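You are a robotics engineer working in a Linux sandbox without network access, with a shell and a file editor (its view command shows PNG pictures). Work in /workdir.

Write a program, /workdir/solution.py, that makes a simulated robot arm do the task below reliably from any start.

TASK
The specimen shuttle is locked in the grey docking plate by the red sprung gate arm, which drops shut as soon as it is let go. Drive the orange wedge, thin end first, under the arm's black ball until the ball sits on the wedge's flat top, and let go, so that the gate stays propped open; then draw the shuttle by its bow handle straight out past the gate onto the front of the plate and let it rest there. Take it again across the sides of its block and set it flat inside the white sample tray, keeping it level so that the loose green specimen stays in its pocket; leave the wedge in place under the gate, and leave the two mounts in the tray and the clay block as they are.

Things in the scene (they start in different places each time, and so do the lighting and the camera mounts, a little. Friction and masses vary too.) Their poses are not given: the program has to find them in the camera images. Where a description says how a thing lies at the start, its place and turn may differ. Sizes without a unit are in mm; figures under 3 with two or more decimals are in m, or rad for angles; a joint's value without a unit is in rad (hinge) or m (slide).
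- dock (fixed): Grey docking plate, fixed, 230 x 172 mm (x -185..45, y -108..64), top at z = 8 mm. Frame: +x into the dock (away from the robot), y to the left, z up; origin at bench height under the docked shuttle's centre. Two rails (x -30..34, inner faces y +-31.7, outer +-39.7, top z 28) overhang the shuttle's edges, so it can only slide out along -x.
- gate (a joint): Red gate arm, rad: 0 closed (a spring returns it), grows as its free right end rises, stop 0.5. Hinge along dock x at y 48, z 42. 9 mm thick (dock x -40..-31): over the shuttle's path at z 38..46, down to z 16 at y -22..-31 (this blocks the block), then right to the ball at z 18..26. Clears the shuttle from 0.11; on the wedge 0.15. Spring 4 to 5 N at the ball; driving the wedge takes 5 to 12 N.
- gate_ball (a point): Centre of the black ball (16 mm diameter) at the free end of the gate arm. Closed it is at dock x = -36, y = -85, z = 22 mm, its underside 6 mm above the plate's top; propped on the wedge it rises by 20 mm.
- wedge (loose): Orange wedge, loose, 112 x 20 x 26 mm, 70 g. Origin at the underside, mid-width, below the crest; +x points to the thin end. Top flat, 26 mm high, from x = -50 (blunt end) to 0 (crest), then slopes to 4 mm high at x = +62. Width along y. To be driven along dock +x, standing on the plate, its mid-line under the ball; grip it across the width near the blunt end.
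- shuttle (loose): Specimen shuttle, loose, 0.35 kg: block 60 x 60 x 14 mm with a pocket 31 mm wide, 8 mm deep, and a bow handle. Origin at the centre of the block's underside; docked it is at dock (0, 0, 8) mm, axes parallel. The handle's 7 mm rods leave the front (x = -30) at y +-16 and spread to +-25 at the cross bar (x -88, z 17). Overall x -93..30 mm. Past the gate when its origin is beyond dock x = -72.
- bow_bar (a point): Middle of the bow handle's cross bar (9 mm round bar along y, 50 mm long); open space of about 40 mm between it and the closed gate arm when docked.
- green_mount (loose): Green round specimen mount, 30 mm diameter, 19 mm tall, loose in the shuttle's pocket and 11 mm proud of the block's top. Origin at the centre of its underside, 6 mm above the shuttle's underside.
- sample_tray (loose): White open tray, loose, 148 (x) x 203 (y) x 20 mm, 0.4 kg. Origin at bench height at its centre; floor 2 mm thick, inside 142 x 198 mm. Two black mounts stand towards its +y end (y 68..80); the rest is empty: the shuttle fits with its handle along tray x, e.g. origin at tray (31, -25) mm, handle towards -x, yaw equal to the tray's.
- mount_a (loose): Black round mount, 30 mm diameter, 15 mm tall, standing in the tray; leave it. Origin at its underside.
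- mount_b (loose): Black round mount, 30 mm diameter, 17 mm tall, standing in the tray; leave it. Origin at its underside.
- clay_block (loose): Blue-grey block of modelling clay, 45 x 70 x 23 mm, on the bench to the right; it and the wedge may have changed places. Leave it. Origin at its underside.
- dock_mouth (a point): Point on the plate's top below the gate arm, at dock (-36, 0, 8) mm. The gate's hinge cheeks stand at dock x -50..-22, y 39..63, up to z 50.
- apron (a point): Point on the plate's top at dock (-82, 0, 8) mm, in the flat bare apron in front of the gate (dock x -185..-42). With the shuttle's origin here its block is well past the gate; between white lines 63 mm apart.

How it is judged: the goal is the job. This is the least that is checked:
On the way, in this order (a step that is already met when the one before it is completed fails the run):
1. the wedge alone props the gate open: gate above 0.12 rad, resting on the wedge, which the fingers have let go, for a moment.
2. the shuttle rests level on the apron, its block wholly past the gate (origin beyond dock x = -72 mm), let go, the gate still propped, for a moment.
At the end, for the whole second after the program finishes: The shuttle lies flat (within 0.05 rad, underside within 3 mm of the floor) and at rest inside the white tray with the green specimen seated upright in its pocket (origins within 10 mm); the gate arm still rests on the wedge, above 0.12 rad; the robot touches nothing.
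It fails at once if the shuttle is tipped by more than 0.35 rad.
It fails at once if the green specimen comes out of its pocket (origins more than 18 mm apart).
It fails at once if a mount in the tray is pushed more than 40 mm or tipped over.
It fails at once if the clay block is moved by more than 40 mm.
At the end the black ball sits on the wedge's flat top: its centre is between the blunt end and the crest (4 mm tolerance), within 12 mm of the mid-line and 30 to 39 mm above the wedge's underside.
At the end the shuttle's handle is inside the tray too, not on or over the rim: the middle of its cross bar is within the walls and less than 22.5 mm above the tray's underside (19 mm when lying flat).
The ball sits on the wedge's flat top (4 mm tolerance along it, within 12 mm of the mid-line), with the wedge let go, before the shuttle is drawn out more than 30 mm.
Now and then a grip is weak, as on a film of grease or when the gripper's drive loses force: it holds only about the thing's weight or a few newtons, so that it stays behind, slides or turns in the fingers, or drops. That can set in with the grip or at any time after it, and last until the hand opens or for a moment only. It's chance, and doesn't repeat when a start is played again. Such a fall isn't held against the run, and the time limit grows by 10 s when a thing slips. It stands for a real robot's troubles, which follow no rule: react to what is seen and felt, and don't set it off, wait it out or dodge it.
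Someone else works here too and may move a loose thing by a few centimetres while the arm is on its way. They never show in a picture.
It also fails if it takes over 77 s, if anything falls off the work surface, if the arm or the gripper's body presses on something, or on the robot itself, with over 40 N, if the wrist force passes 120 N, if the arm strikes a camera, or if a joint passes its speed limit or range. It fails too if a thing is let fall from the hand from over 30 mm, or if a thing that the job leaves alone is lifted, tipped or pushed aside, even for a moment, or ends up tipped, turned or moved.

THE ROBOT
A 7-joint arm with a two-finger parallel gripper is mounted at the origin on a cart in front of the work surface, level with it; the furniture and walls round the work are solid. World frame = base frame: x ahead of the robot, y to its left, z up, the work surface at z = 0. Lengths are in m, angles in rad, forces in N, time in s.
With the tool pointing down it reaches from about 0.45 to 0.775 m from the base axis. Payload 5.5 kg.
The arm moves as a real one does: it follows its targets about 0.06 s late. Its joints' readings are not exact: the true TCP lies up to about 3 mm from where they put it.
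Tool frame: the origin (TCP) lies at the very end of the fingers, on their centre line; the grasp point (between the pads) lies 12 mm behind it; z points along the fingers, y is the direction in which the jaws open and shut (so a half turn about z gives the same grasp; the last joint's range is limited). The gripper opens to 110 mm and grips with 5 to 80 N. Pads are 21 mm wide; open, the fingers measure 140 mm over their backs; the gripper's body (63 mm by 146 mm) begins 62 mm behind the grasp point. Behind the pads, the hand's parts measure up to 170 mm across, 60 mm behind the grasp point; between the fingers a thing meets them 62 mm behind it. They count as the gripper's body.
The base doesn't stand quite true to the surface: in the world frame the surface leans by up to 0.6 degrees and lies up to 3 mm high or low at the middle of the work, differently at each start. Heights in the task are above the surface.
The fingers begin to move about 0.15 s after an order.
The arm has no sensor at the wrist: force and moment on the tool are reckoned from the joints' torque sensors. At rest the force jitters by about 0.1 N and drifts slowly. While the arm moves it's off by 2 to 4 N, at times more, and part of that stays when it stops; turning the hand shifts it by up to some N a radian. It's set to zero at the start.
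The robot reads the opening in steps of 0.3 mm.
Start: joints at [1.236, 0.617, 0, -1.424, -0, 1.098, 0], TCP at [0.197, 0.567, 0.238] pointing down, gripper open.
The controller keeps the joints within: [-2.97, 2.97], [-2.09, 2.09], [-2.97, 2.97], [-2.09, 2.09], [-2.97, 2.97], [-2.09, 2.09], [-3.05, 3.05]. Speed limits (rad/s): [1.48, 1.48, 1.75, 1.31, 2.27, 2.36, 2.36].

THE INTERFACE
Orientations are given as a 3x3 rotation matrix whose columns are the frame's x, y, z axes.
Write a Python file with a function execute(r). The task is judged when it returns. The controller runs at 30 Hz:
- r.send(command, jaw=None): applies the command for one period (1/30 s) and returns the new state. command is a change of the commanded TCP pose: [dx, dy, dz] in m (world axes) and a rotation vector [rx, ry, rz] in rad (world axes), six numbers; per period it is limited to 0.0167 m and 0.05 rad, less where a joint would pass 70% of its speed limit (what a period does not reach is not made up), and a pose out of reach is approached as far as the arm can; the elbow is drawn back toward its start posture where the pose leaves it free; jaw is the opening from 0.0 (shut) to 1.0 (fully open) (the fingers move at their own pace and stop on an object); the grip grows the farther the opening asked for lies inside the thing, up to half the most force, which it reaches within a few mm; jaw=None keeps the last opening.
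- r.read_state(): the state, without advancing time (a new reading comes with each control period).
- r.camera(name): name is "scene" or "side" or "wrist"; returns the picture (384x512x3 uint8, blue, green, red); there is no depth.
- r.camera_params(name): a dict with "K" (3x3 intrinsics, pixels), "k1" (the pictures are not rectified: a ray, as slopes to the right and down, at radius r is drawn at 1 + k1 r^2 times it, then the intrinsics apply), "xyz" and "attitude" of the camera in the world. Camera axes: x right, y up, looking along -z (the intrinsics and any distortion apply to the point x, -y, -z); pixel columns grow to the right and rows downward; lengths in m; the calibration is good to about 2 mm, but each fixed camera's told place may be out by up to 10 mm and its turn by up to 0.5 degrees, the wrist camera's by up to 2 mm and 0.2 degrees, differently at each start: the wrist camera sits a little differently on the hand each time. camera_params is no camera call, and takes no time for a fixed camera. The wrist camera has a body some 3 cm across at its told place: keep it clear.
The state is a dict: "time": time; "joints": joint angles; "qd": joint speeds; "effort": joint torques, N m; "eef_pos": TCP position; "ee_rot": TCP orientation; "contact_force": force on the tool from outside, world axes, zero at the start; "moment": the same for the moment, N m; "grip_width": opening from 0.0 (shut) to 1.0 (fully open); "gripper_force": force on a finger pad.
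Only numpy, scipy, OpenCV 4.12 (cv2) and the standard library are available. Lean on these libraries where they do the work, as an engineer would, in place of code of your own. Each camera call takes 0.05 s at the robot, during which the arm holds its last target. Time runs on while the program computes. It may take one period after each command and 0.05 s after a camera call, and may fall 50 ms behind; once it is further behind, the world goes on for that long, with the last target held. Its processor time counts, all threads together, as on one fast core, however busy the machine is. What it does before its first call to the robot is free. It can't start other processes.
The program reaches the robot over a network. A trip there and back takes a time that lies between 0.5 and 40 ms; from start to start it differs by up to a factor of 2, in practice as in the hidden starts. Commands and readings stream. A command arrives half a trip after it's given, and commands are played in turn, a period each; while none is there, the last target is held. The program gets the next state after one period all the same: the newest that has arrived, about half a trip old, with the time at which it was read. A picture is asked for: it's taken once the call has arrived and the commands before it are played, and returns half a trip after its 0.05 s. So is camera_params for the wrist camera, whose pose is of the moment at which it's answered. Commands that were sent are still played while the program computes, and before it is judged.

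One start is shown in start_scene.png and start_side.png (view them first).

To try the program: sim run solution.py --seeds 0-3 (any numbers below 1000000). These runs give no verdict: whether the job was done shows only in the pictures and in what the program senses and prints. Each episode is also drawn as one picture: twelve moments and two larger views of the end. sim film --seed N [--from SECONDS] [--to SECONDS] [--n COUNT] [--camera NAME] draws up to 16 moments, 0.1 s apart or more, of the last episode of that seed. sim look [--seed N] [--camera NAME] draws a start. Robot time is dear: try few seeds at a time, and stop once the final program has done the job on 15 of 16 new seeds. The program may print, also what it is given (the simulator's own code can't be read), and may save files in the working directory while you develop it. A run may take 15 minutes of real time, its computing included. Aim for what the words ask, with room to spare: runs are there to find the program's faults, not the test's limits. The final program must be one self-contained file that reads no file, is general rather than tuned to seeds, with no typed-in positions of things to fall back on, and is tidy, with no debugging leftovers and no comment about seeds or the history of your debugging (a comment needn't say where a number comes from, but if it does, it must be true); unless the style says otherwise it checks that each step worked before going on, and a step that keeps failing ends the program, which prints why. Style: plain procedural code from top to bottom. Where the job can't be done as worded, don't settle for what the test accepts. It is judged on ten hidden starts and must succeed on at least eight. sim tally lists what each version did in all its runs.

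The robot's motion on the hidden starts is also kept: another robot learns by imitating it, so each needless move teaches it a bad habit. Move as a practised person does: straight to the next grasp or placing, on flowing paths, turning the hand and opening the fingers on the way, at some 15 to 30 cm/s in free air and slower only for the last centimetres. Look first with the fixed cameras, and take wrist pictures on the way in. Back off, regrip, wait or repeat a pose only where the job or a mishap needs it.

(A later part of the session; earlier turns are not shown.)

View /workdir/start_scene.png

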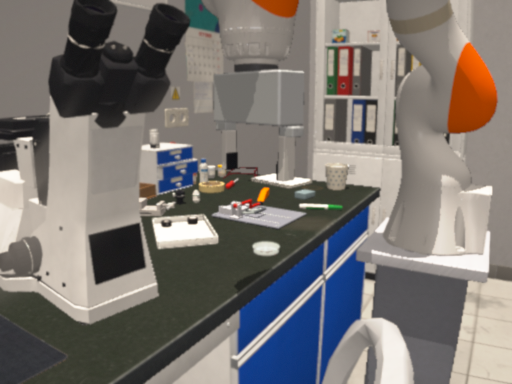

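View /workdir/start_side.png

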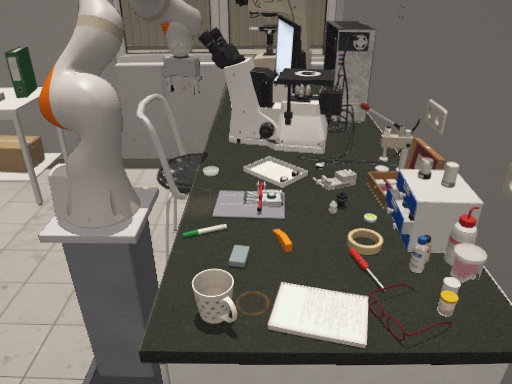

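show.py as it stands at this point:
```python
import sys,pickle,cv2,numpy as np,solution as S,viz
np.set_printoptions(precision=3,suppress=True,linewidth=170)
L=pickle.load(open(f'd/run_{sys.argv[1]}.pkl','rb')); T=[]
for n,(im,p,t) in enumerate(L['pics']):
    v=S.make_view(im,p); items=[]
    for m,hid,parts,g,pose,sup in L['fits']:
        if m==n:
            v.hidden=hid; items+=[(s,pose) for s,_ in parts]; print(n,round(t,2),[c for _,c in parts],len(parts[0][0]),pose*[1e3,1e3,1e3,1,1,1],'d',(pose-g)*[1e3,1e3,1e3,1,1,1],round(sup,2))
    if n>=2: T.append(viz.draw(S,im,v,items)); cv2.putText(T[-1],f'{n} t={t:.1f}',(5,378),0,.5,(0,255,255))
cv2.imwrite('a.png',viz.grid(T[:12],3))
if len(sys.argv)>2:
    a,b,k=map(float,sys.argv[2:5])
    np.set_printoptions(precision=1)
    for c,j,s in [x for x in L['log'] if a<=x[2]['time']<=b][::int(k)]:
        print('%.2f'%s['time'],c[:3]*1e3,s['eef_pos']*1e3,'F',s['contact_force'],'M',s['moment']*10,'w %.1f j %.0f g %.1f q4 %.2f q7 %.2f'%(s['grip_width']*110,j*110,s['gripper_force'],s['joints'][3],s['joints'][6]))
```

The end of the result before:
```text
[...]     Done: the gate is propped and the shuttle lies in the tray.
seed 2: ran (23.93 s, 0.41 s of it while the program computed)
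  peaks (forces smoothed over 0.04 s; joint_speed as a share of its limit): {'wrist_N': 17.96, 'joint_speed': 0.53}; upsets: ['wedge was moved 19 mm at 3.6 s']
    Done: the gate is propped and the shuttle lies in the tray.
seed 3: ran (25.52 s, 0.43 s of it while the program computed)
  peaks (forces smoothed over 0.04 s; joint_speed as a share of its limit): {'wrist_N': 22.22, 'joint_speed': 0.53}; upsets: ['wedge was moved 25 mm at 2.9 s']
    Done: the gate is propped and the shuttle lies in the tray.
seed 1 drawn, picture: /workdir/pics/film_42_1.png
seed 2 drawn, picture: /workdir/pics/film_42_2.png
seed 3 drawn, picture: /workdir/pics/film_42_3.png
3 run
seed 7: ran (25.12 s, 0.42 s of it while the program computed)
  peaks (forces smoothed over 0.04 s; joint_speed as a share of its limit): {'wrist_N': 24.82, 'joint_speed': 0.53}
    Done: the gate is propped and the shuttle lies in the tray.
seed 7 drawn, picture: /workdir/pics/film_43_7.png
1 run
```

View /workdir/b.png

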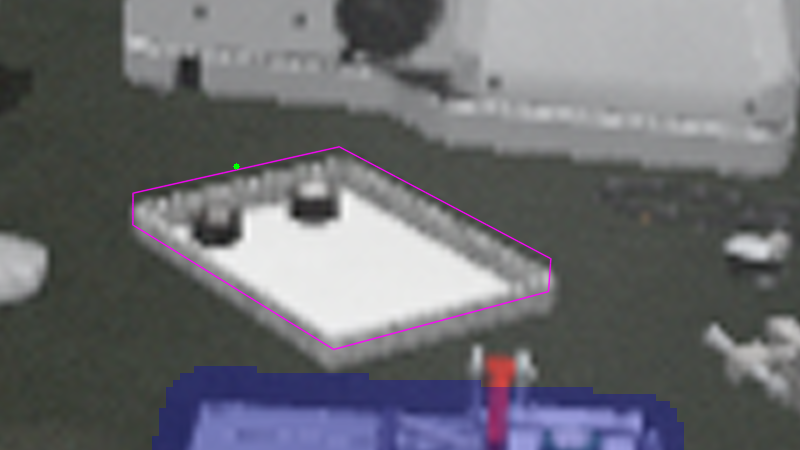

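```bash
cd /workdir; python3 stat.py_ 14; sed -i 's/T\[:12\]/T[-12:]/' show.py; python3 show.py 14 20 42 6 | grep F
```

View /workdir/a.png

```text
== seed 14
2 3.4s dock s=0.91 z=0.0 d=[ 1.7 -1.7  0.  -0.8] |
3 4.6s orange s=0.94 z=2.5 d=[-0.7  2.9  2.5  1.4] |
4 6.7s orange s=0.94 z=27.4 d=[ 0.7 -0.9 -1.9  1.6] |
5 8.6s orange s=0.96 z=34.9 d=[-0.2 -0.  -1.6 -0.1] |
5 8.6s dock s=0.99 z=2.5 d=[-3.3 -0.5  0.   0.1] |
6 11.8s orange s=0.83 z=10.8 d=[ 2.3  1.8 -0.   0. ] |
7 13.8s dock s=0.82 z=1.1 d=[ 1.   3.2 -1.4  0.2] |
7 13.8s green+dark s=0.52 z=9.1 d=[-0.6 -0.1 -0.   0.2] |
7 13.8s green s=0.87 z=9.1 d=[ 0.3 -0.5 -0.  -0. ] |
7 13.8s orange s=0.91 z=9.1 d=[-0.9 -1.4  0.   0.1] |
8 18.3s green+dark s=0.42 z=9.1 d=[ 1.1 -0.6 -0.  -0.4] |
8 18.3s green s=0.92 z=9.1 d=[ 0.9 -0.6 -0.   0. ] |
8 18.3s dock s=0.60 z=1.1 d=[-1.  -2.4 -0.  -0. ] |
9 22.2s green s=0.85 z=35.1 d=[ 0.1 -1.4 -0.  -0. ] |
9 22.2s tray s=0.00 z=0.0 d=[0. 0. 0. 0.] |
10 27.6s green+dark s=0.75 z=3.6 d=[ 0.1  0.4 -1.5  0.4] |
11 33.4s green+dark s=0.74 z=4.5 d=[-0.2  0.6 -0.6  0.1] |
12 38.2s green s=0.81 z=35.1 d=[-0.4 -1.4 -0.  -0. ] |
12 38.2s tray s=0.54 z=-0.4 d=[ 0.8  2.  -0.4 -0.8] |
13 40.8s green+dark s=0.00 z=11.1 d=[ 5.8 -3.5  6.   4.7] |
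13 40.8s green s=0.81 z=5.1 d=[ 0.4 -0.9  0.   0. ] |
14 45.9s green s=0.63 z=35.1 d=[-1.4  0.2  0.   0. ] |
14 45.9s tray s=0.00 z=-0.4 d=[0. 0. 0. 0.] |
q4 min -2.01 q7 -2.64 0.99
20.02 [-0.4  0.   1.7] [ 507.8 -147.3   30.9] F [-1.3  1.  -4.3] M [ 1.3  0.3 -0.6] w 59.4 j 56 g 40.0 q4 -1.73 q7 -0.26
20.22 [-0.6  4.7  0. ] [ 505.5 -143.7   38.9] F [ 0.3 -1.4 -3.4] M [-2.1  0.2  0.6] w 59.4 j 56 g 40.0 q4 -1.75 q7 -0.26
20.42 [-0.8  6.3  0. ] [ 501.5 -113.8   39. ] F [-1.2  0.4 -4.7] M [ 0.9 -0.  -1. ] w 59.4 j 56 g 40.0 q4 -1.78 q7 -0.21
20.62 [-0.8  6.3  0. ] [496.5 -75.6  39. ] F [-0.5  0.5 -4.1] M [ 0.7  0.1 -0.3] w 59.4 j 56 g 40.0 q4 -1.82 q7 -0.15
20.82 [2.4 5.8 0. ] [494.2 -38.   39. ] F [-3.6  0.9 -4.5] M [ 1.1  1.4 -1.2] w 59.4 j 56 g 40.0 q4 -1.84 q7 -0.08
21.02 [3.5 5.6 0. ] [509.5  -3.6  39. ] F [-0.4  0.4 -2.4] M [-1.1 -0.2 -0.1] w 59.4 j 56 g 40.0 q4 -1.80 q7 0.04
21.22 [3.5 5.6 0. ] [530.6  29.8  39. ] F [-1.3  1.7 -3.9] M [-0.1 -0.4 -0.8] w 59.4 j 56 g 40.0 q4 -1.73 q7 0.18
21.42 [3.5 5.6 0. ] [551.6  63.3  39. ] F [-0.2  0.7 -4.4] M [ 0.6  0.  -0.2] w 59.4 j 56 g 40.0 q4 -1.65 q7 0.31
21.62 [3.5 5.6 0. ] [572.6  96.7  39. ] F [-1.2  2.5 -4.5] M [ 0.2 -0.6 -1.4] w 59.4 j 56 g 40.0 q4 -1.56 q7 0.45
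21.82 [3.5 5.6 0. ] [593.6 130.1  39. ] F [ 0.8  0.8 -3.8] M [0.2 0.2 0.6] w 59.4 j 56 g 40.0 q4 -1.47 q7 0.59
22.02 [2.6 4.1 0. ] [614.5 163.3  39. ] F [-0.7  2.2 -4.4] M [ 1.1 -1.3 -1.5] w 59.4 j 56 g 40.0 q4 -1.36 q7 0.72
22.30 [0.  0.1 0. ] [626.8 183.1  38.9] F [-0.3  1.5 -3.4] M [ 0.2 -0.7 -1. ] w 59.4 j 56 g 40.0 q4 -1.29 q7 0.81
22.50 [ 0.   0.  -0.3] [627.5 184.1  38.8] F [-0.3  0.8 -2.9] M [-0.5 -0.1 -0.5] w 59.4 j 56 g 40.0 q4 -1.29 q7 0.81
22.70 [ 0.   0.  -0.3] [627.5 184.   37.1] F [ 1.1  1.2 -3. ] M [-0.6  0.4  0.6] w 59.4 j 56 g 40.0 q4 -1.29 q7 0.82
22.90 [ 0.   0.  -0.3] [627.5 184.1  35.3] F [ 0.5  2.3 -2.8] M [-1.3  0.4 -0.2] w 59.4 j 56 g 40.0 q4 -1.29 q7 0.82
23.10 [ 0.   0.  -0.3] [627.5 184.1  33.5] F [ 0.4  1.9 -2.3] M [-1.7  0.4 -0.2] w 59.4 j 56 g 40.0 q4 -1.29 q7 0.83
23.30 [ 0.   0.  -0.3] [627.5 184.   31.7] F [ 0.2  1.5 -2. ] M [-1.8  0.4 -0.2] w 59.4 j 56 g 40.0 q4 -1.29 q7 0.83
23.50 [ 0.   0.  -0.3] [627.5 184.1  29.9] F [ 0.3  1.9 -2.6] M [-1.3  0.2 -0.3] w 59.4 j 56 g 40.0 q4 -1.29 q7 0.83
23.70 [ 0.   0.  -0.3] [627.5 184.1  28.1] F [ 0.9  2.  -2.7] M [-1.4  0.5  0.2] w 59.4 j 56 g 40.0 q4 -1.29 q7 0.84
23.90 [ 0.   0.  -0.3] [627.4 184.1  26.3] F [-0.4  0.8 -2.5] M [-0.9 -0.1 -0.8] w 59.4 j 56 g 40.0 q4 -1.29 q7 0.84
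24.10 [ 0.   0.  -0.3] [627.4 184.1  24.5] F [ 0.5  2.  -3.2] M [-1.   0.1 -0.2] w 59.4 j 56 g 40.0 q4 -1.29 q7 0.84
24.30 [ 0.   0.  -0.3] [627.4 184.1  22.7] F [ 0.2  1.6 -4.3] M [ 0.3 -0.3 -0.3] w 59.4 j 56 g 40.0 q4 -1.29 q7 0.84
24.50 [ 0.   0.  -0.3] [627.5 184.1  20.9] F [-0.5  1.6 -4.2] M [ 0.2 -0.5 -1. ] w 59.4 j 56 g 40.0 q4 -1.29 q7 0.85
24.70 [ 0.   0.  -0.3] [627.4 184.1  19.1] F [ 0.3  1.  -3.9] M [ 0.2 -0.  -0.1] w 59.4 j 56 g 40.0 q4 -1.29 q7 0.85
24.90 [ 0.   0.  -0.3] [627.4 184.1  17.3] F [-0.   1.9 -3.3] M [-0.7 -0.1 -0.7] w 59.4 j 56 g 40.0 q4 -1.28 q7 0.85
25.10 [ 0.   0.  -0.3] [627.4 184.1  15.5] F [-0.2  2.5 -3.5] M [-0.9 -0.2 -1. ] w 59.4 j 56 g 40.0 q4 -1.28 q7 0.85
25.30 [ 0.   0.  -0.3] [627.4 184.   13.7] F [-0.6  2.4 -3.6] M [-0.7 -0.3 -1.4] w 59.4 j 56 g 40.0 q4 -1.28 q7 0.85
25.50 [ 0.   0.  -0.3] [627.4 184.   11.9] F [-1.7  2.5 -4.8] M [ 0.5 -1.2 -2.3] w 59.4 j 56 g 40.0 q4 -1.28 q7 0.85
25.70 [ 0.   0.  -0.3] [627.4 184.   10.1] F [-1.7  2.3 -5. ] M [ 0.8 -1.2 -2.3] w 59.4 j 56 g 40.0 q4 -1.28 q7 0.86
25.90 [ 0.   0.  -0.3] [627.4 184.    8.3] F [-2.1  2.5 -4.7] M [ 0.4 -1.4 -2.8] w 59.4 j 56 g 40.0 q4 -1.28 q7 0.86
26.10 [ 0.   0.  -0.3] [627.4 184.1   6.5] F [-4.2  0.7  5.6] M [-0.4  2.2 -1.8] w 59.4 j 56 g 40.1 q4 -1.28 q7 0.86
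26.30 [0. 0. 0.] [627.5 184.1   6.9] F [-0.3  2.6 -4.3] M [-0.  -0.5 -1.1] w 59.4 j 79 g 40.1 q4 -1.28 q7 0.86
26.50 [0.  0.  0.1] [627.6 184.1   7. ] F [-0.4  2.  -1. ] M [ 0.2 -0.5 -0.9] w 76.7 j 79 g 0.0 q4 -1.28 q7 0.86
26.70 [0.  0.  3.6] [627.4 184.    9.9] F [ 0.9  1.2 -2.7] M [0.4 0.2 0.5] w 79.3 j 79 g 0.0 q4 -1.28 q7 0.86
26.90 [0.  0.  4.9] [627.5 184.1  32.7] F [-2.4  1.   0.2] M [-0.8 -0.9 -2.6] w 79.3 j 79 g 0.0 q4 -1.29 q7 0.86
27.10 [0.  0.  2.8] [627.6 184.1  61.4] F [ 0.7  0.8 -1. ] M [ 1.5 -0.3  0.4] w 79.3 j 79 g 0.0 q4 -1.29 q7 0.86
27.30 [0. 0. 4.] [627.6 184.1  77. ] F [ 1.9  1.7 -3.4] M [1.4 0.1 1.2] w 80.5 j 84 g 0.0 q4 -1.30 q7 0.86
27.64 [ 0.  -0.   1.8] [627.8 184.1 107.1] F [-0.3  1.4 -1.2] M [ 0.6 -0.4 -0.7] w 84.0 j 84 g 0.0 q4 -1.29 q7 0.87
27.84 [ 0.  -0.  -2.4] [627.7 184.1 108.1] F [-2.5  1.5  0.3] M [ 0.3 -1.4 -2.7] w 84.0 j 84 g 0.0 q4 -1.29 q7 0.87
28.04 [ 0.  -0.1 -3.2] [627.6 183.7  93. ] F [-1.   0.1 -0.6] M [ 0.6 -0.7 -1.1] w 84.0 j 84 g 0.0 q4 -1.30 q7 0.86
28.24 [ 0.  -0.1 -3.2] [627.6 183.3  73.6] F [-0.4  2.   0.2] M [-1.  -0.1 -1. ] w 84.0 j 84 g 0.0 q4 -1.30 q7 0.86
28.44 [ 0.  -0.1 -3.2] [627.6 182.9  54.3] F [-0.8  2.6 -0.9] M [-0.4 -0.6 -1.7] w 84.0 j 84 g 0.0 q4 -1.30 q7 0.86
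28.64 [ 0.  -0.  -1.3] [627.5 182.5  36. ] F [ 0.5  0.7 -0.6] M [-0.7  0.3  0.2] w 84.0 j 84 g 0.0 q4 -1.29 q7 0.86
28.84 [ 0.   0.  -0.3] [627.5 182.4  29.3] F [ 1.   0.2 -1.6] M [ 1.4 -0.   0.9] w 84.0 j 84 g 0.0 q4 -1.29 q7 0.86
29.04 [ 0.   0.  -0.3] [627.6 182.4  27.6] F [ 1.4  1.  -1.3] M [0.8 0.2 1.1] w 84.0 j 84 g 0.0 q4 -1.29 q7 0.86
29.24 [ 0.   0.  -0.3] [627.6 182.4  25.8] F [ 0.9  0.6 -0.6] M [0.4 0.2 0.6] w 84.0 j 84 g 0.0 q4 -1.29 q7 0.86
29.44 [ 0.   0.  -0.3] [627.6 182.4  24. ] F [ 0.5  0.5 -0.4] M [0.2 0.1 0.3] w 84.0 j 84 g 0.0 q4 -1.29 q7 0.86
29.64 [ 0.   0.  -0.3] [627.6 182.4  22.2] F [0.6 0.9 0.4] M [-0.6  0.4  0.5] w 84.0 j 84 g 0.0 q4 -1.29 q7 0.86
29.84 [ 0.   0.  -0.3] [627.6 182.4  20.4] F [0.3 1.5 0.4] M [-0.9  0.2 -0.2] w 84.0 j 84 g 0.0 q4 -1.29 q7 0.86
30.04 [ 0.   0.  -0.3] [627.6 182.4  18.6] F [0.2 0.7 0.4] M [-0.8  0.2  0. ] w 84.0 j 84 g 0.0 q4 -1.29 q7 0.86
30.24 [ 0.   0.  -0.3] [627.6 182.4  16.8] F [-0.2  0.9 -0.5] M [ 0.1 -0.2 -0.3] w 84.0 j 84 g 0.0 q4 -1.29 q7 0.86
30.44 [ 0.   0.  -0.3] [627.6 182.4  15. ] F [-0.9  1.6 -0.4] M [-0.4 -0.5 -1.3] w 84.0 j 84 g 0.0 q4 -1.29 q7 0.86
30.64 [ 0.   0.  -0.3] [627.6 182.4  13.2] F [0.1 1.6 0.3] M [-1.   0.1 -0.5] w 84.0 j 84 g 0.0 q4 -1.28 q7 0.86
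30.84 [ 0.   0.  -0.3] [627.6 182.4  11.4] F [1.2 1.8 0.1] M [-0.8  0.6  0.7] w 84.0 j 84 g 0.0 q4 -1.28 q7 0.86
31.04 [ 0.   0.  -0.3] [627.6 182.4   9.6] F [0.9 1.9 1.5] M [-2.2  0.8  0.2] w 84.0 j 84 g 0.0 q4 -1.28 q7 0.86
31.24 [0. 0. 0.] [627.6 182.4   7.8] F [1.  1.1 1.2] M [-1.6  0.8  0.7] w 84.0 j 56 g 0.0 q4 -1.28 q7 0.86
31.44 [0. 0. 0.] [627.6 182.4   7.3] F [1.  1.1 0.5] M [-0.9  0.6  0.7] w 74.9 j 56 g 0.0 q4 -1.28 q7 0.86
31.64 [0. 0. 0.] [627.6 182.4   7.3] F [1.3 1.4 0.5] M [-0.3  0.3  0.8] w 59.4 j 56 g 40.0 q4 -1.28 q7 0.86
31.84 [0.  0.  2.3] [627.5 182.4   9.2] F [ 1.9  1.5 -2. ] M [0.4 0.1 1.3] w 59.7 j 56 g 9.9 q4 -1.28 q7 0.86
32.04 [0.  0.  1.8] [627.5 182.4  23.9] F [0.4 1.  0.1] M [-0.   0.2  0.2] w 56.2 j 56 g 0.0 q4 -1.29 q7 0.86
32.24 [0. 0. 0.] [627.7 182.4  32.3] F [-1.8  0.4 -0.5] M [ 0.5 -0.9 -1.8] w 55.9 j 76 g 0.0 q4 -1.29 q7 0.86
32.44 [0. 0. 0.] [627.6 182.4  32.1] F [-1.7  0.6 -0.9] M [ 0.6 -1.  -1.9] w 65.0 j 76 g 0.0 q4 -1.29 q7 0.86
32.64 [0. 0. 2.] [627.5 182.4  32.7] F [-1.9  1.  -1.7] M [ 0.2 -1.  -2. ] w 75.8 j 76 g 0.0 q4 -1.29 q7 0.86
32.84 [0.  0.  4.5] [627.4 182.4  48.1] F [-0.5  1.1 -3.2] M [ 1.6 -0.8 -0.8] w 75.8 j 76 g 0.0 q4 -1.29 q7 0.86
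33.04 [0.  0.  1.6] [627.8 182.5  71.5] F [ 0.7  2.  -1.1] M [ 1.6 -0.5 -0. ] w 75.8 j 84 g 0.0 q4 -1.30 q7 0.86
33.24 [0.  0.  4.8] [627.4 182.4  86.7] F [-0.4  3.5 -4.9] M [ 1.9 -1.1 -1.3] w 83.1 j 84 g 0.0 q4 -1.30 q7 0.86
33.58 [-0.  -0.  -0.8] [627.6 182.4 108.6] F [-1.8 -0.3 -1.5] M [ 2.6 -1.3 -1.4] w 84.0 j 84 g 0.0 q4 -1.29 q7 0.86
33.77 [-0.  -0.1 -3.3] [627.7 182.3 101.9] F [-1.4  0.9  0.2] M [ 0.1 -0.7 -1.7] w 84.0 j 84 g 0.0 q4 -1.30 q7 0.86
33.98 [-0.  -0.1 -3.3] [627.6 181.9  82.5] F [-2.5  1.2  0.6] M [-1.1 -1.  -2.9] w 84.0 j 84 g 0.0 q4 -1.30 q7 0.86
34.17 [-0.  -0.1 -3.3] [627.5 181.6  62.6] F [-1.2  1.8 -1.1] M [ 0.2 -0.9 -1.8] w 84.0 j 84 g 0.0 q4 -1.30 q7 0.86
34.38 [-0.  -0.  -2.4] [627.4 181.2  42.8] F [ 2.   1.1 -0.6] M [-0.2  0.8  1.6] w 84.0 j 84 g 0.0 q4 -1.30 q7 0.86
34.58 [-0.  -0.  -0.3] [627.3 181.   31. ] F [ 0.5  1.5 -2.2] M [ 0.7 -0.2  0. ] w 84.0 j 84 g 0.0 q4 -1.29 q7 0.86
34.77 [ 0.   0.  -0.3] [627.4 181.   29.1] F [ 1.8  0.7 -1.8] M [1.4 0.3 1.5] w 84.0 j 84 g 0.0 q4 -1.29 q7 0.86
34.98 [ 0.   0.  -0.3] [627.4 181.   27.3] F [ 1.7  1.1 -1. ] M [0.6 0.4 1.3] w 84.0 j 84 g 0.0 q4 -1.29 q7 0.86
35.17 [ 0.   0.  -0.3] [627.4 181.   25.5] F [ 0.4  1.1 -0.7] M [ 0.1 -0.1  0.1] w 84.0 j 84 g 0.0 q4 -1.29 q7 0.86
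35.38 [ 0.   0.  -0.3] [627.4 181.   23.7] F [ 1.1  0.7 -0.7] M [0.3 0.3 0.9] w 84.0 j 84 g 0.0 q4 -1.29 q7 0.86
35.58 [ 0.   0.  -0.3] [627.4 181.   22. ] F [ 0.1  0.5 -0.7] M [ 0.6 -0.2 -0.1] w 84.0 j 84 g 0.0 q4 -1.29 q7 0.86
35.77 [ 0.   0.  -0.3] [627.4 181.   20.1] F [ 0.6  0.6 -1.1] M [ 0.9 -0.1  0.5] w 84.0 j 84 g 0.0 q4 -1.29 q7 0.86
35.98 [ 0.   0.  -0.3] [627.4 181.   18.4] F [-0.3  1.  -0.8] M [ 0.4 -0.3 -0.4] w 84.0 j 84 g 0.0 q4 -1.29 q7 0.86
36.17 [ 0.   0.  -0.3] [627.4 181.   16.5] F [-0.2  2.2 -0.6] M [-0.4 -0.2 -0.8] w 84.0 j 84 g 0.0 q4 -1.29 q7 0.86
36.38 [ 0.   0.  -0.3] [627.4 181.   14.8] F [-0.1  2.2 -1.1] M [ 0.  -0.3 -0.6] w 84.0 j 84 g 0.0 q4 -1.29 q7 0.86
36.58 [ 0.   0.  -0.3] [627.4 181.   13. ] F [-0.   2.4 -1.8] M [ 0.7 -0.5 -0.7] w 84.0 j 84 g 0.0 q4 -1.29 q7 0.86
36.77 [ 0.   0.  -0.3] [627.4 181.   11.1] F [ 0.   1.7 -2. ] M [ 1.2 -0.6 -0.5] w 84.0 j 84 g 0.0 q4 -1.29 q7 0.86
36.98 [ 0.   0.  -0.3] [627.4 181.    9.4] F [ 0.5  2.9 -1.6] M [ 0.3 -0.2 -0.4] w 84.0 j 84 g 0.0 q4 -1.29 q7 0.86
37.17 [0. 0. 0.] [627.4 181.    8.2] F [ 1.   2.  -1.4] M [0.5 0.1 0.4] w 84.0 j 56 g 0.0 q4 -1.29 q7 0.86
37.38 [0. 0. 0.] [627.4 181.    8.3] F [ 1.2  2.4 -1.3] M [ 0.8 -0.3  0.4] w 59.4 j 56 g 40.0 q4 -1.29 q7 0.86
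37.58 [0.  0.  1.3] [627.3 181.    8.5] F [ 0.6  1.7 -5.6] M [ 0.6 -0.2  0. ] w 59.4 j 56 g 40.0 q4 -1.29 q7 0.86
37.77 [0. 0. 3.] [627.2 180.9  18.3] F [ 0.7  2.5 -5.8] M [ 0.8 -0.2 -0. ] w 59.4 j 56 g 40.0 q4 -1.29 q7 0.86
37.98 [0.  0.3 0.8] [627.4 181.   34.7] F [ 1.1  2.  -2.5] M [-0.5  0.2  0.3] w 59.4 j 56 g 40.0 q4 -1.29 q7 0.86
38.26 [ 0.2  0.2 -0. ] [627.4 183.3  38.7] F [ 1.3  3.2 -5.7] M [ 0.6 -0.1  0.3] w 59.4 j 56 g 40.0 q4 -1.29 q7 0.87
38.46 [ 2.4 -1.3 -0.7] [630.5 182.5  37.8] F [ 0.5  2.9 -3.6] M [0.2 1.4 0.9] w 59.4 j 56 g 40.0 q4 -1.28 q7 0.87
38.66 [ 2.8 -1.5 -0.8] [645.1 174.6  33.5] F [-0.2  1.6 -3.8] M [-0.2 -0.3 -0.8] w 59.4 j 56 g 40.0 q4 -1.23 q7 0.85
38.86 [ 2.8 -1.5 -0.8] [662.  165.5  28.5] F [-0.8  0.8 -4.5] M [ 1.  -0.9 -1.1] w 59.4 j 56 g 40.0 q4 -1.17 q7 0.84
39.06 [0. 0. 0.] [671.6 158.5  25.3] F [  4.7 -15.1   2.1] M [-15.   -1.   -0.7] w 59.4 j 56 g 39.8 q4 -1.12 q7 0.83
39.26 [ 0.   0.  -0.3] [663.9 164.6  27.7] F [ 0.6  2.2 -3.1] M [-1.2  0.2 -0.2] w 59.4 j 56 g 39.9 q4 -1.16 q7 0.84
39.46 [ 0.   0.  -0.3] [663.9 164.5  25.8] F [-1.3  2.3  4.3] M [-3.1  4.4 -0.7] w 59.4 j 56 g 39.8 q4 -1.16 q7 0.84
39.66 [0. 0. 0.] [664.  164.5  26.1] F [ 1.8  1.1 -2.4] M [-1.   0.5  1.3] w 59.4 j 79 g 39.9 q4 -1.16 q7 0.84
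39.86 [0. 0. 0.] [664.  164.5  26.1] F [ 1.9  1.  -0.1] M [-0.2  0.7  1.4] w 73.8 j 79 g 0.0 q4 -1.16 q7 0.84
40.06 [0.  0.  2.9] [663.9 164.5  27.6] F [ 0.5  1.  -1.5] M [-0.5  0.2  0.2] w 79.3 j 79 g 0.0 q4 -1.16 q7 0.84
40.26 [0.  0.  4.6] [663.9 164.5  47.1] F [-1.1  1.5 -1. ] M [ 0.1 -0.6 -1.3] w 79.3 j 79 g 0.0 q4 -1.17 q7 0.84
40.46 [-0.  -0.   1.6] [664.2 164.6  71.4] F [1.  2.4 0.6] M [-0.1  0.1  0.3] w 79.3 j 84 g 0.0 q4 -1.17 q7 0.84
40.66 [-0.1 -0.2  4.8] [663.6 164.   86.7] F [ 0.6 -0.1 -2.2] M [0.9 0.2 0.8] w 83.7 j 84 g 0.0 q4 -1.17 q7 0.84
41.00 [-0.2  0.2 -0.7] [663.4 163.2 108.6] F [ 1.2  4.3 -0.4] M [-0.6  0.1 -0.3] w 84.0 j 84 g 0.0 q4 -1.17 q7 0.84
41.20 [-0.9  0.6 -3.1] [661.5 164.6 102.2] F [ 1.6  2.3 -0.6] M [0.1 0.1 0.6] w 84.0 j 84 g 0.0 q4 -1.18 q7 0.84
41.40 [-0.9  0.6 -3.2] [656.3 168.2  83.8] F [-0.8  1.  -2.3] M [ 1.8 -1.  -1. ] w 84.0 j 84 g 0.0 q4 -1.20 q7 0.85
41.60 [-0.9  0.6 -3.2] [651.1 171.8  64.8] F [-0.5  1.4 -0.1] M [-0.4 -0.4 -1. ] w 84.0 j 84 g 0.0 q4 -1.21 q7 0.85
41.80 [-0.7  0.5 -2.7] [646.  175.4  45.9] F [-0.9  1.8 -0.1] M [-0.8 -0.3 -1.4] w 84.0 j 84 g 0.0 q4 -1.23 q7 0.86
42.00 [-0.   0.  -0.3] [642.1 178.   32.3] F [-0.7  2.4 -2.4] M [ 0.6 -0.5 -1.1] w 84.0 j 84 g 0.0 q4 -1.24 q7 0.86
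```

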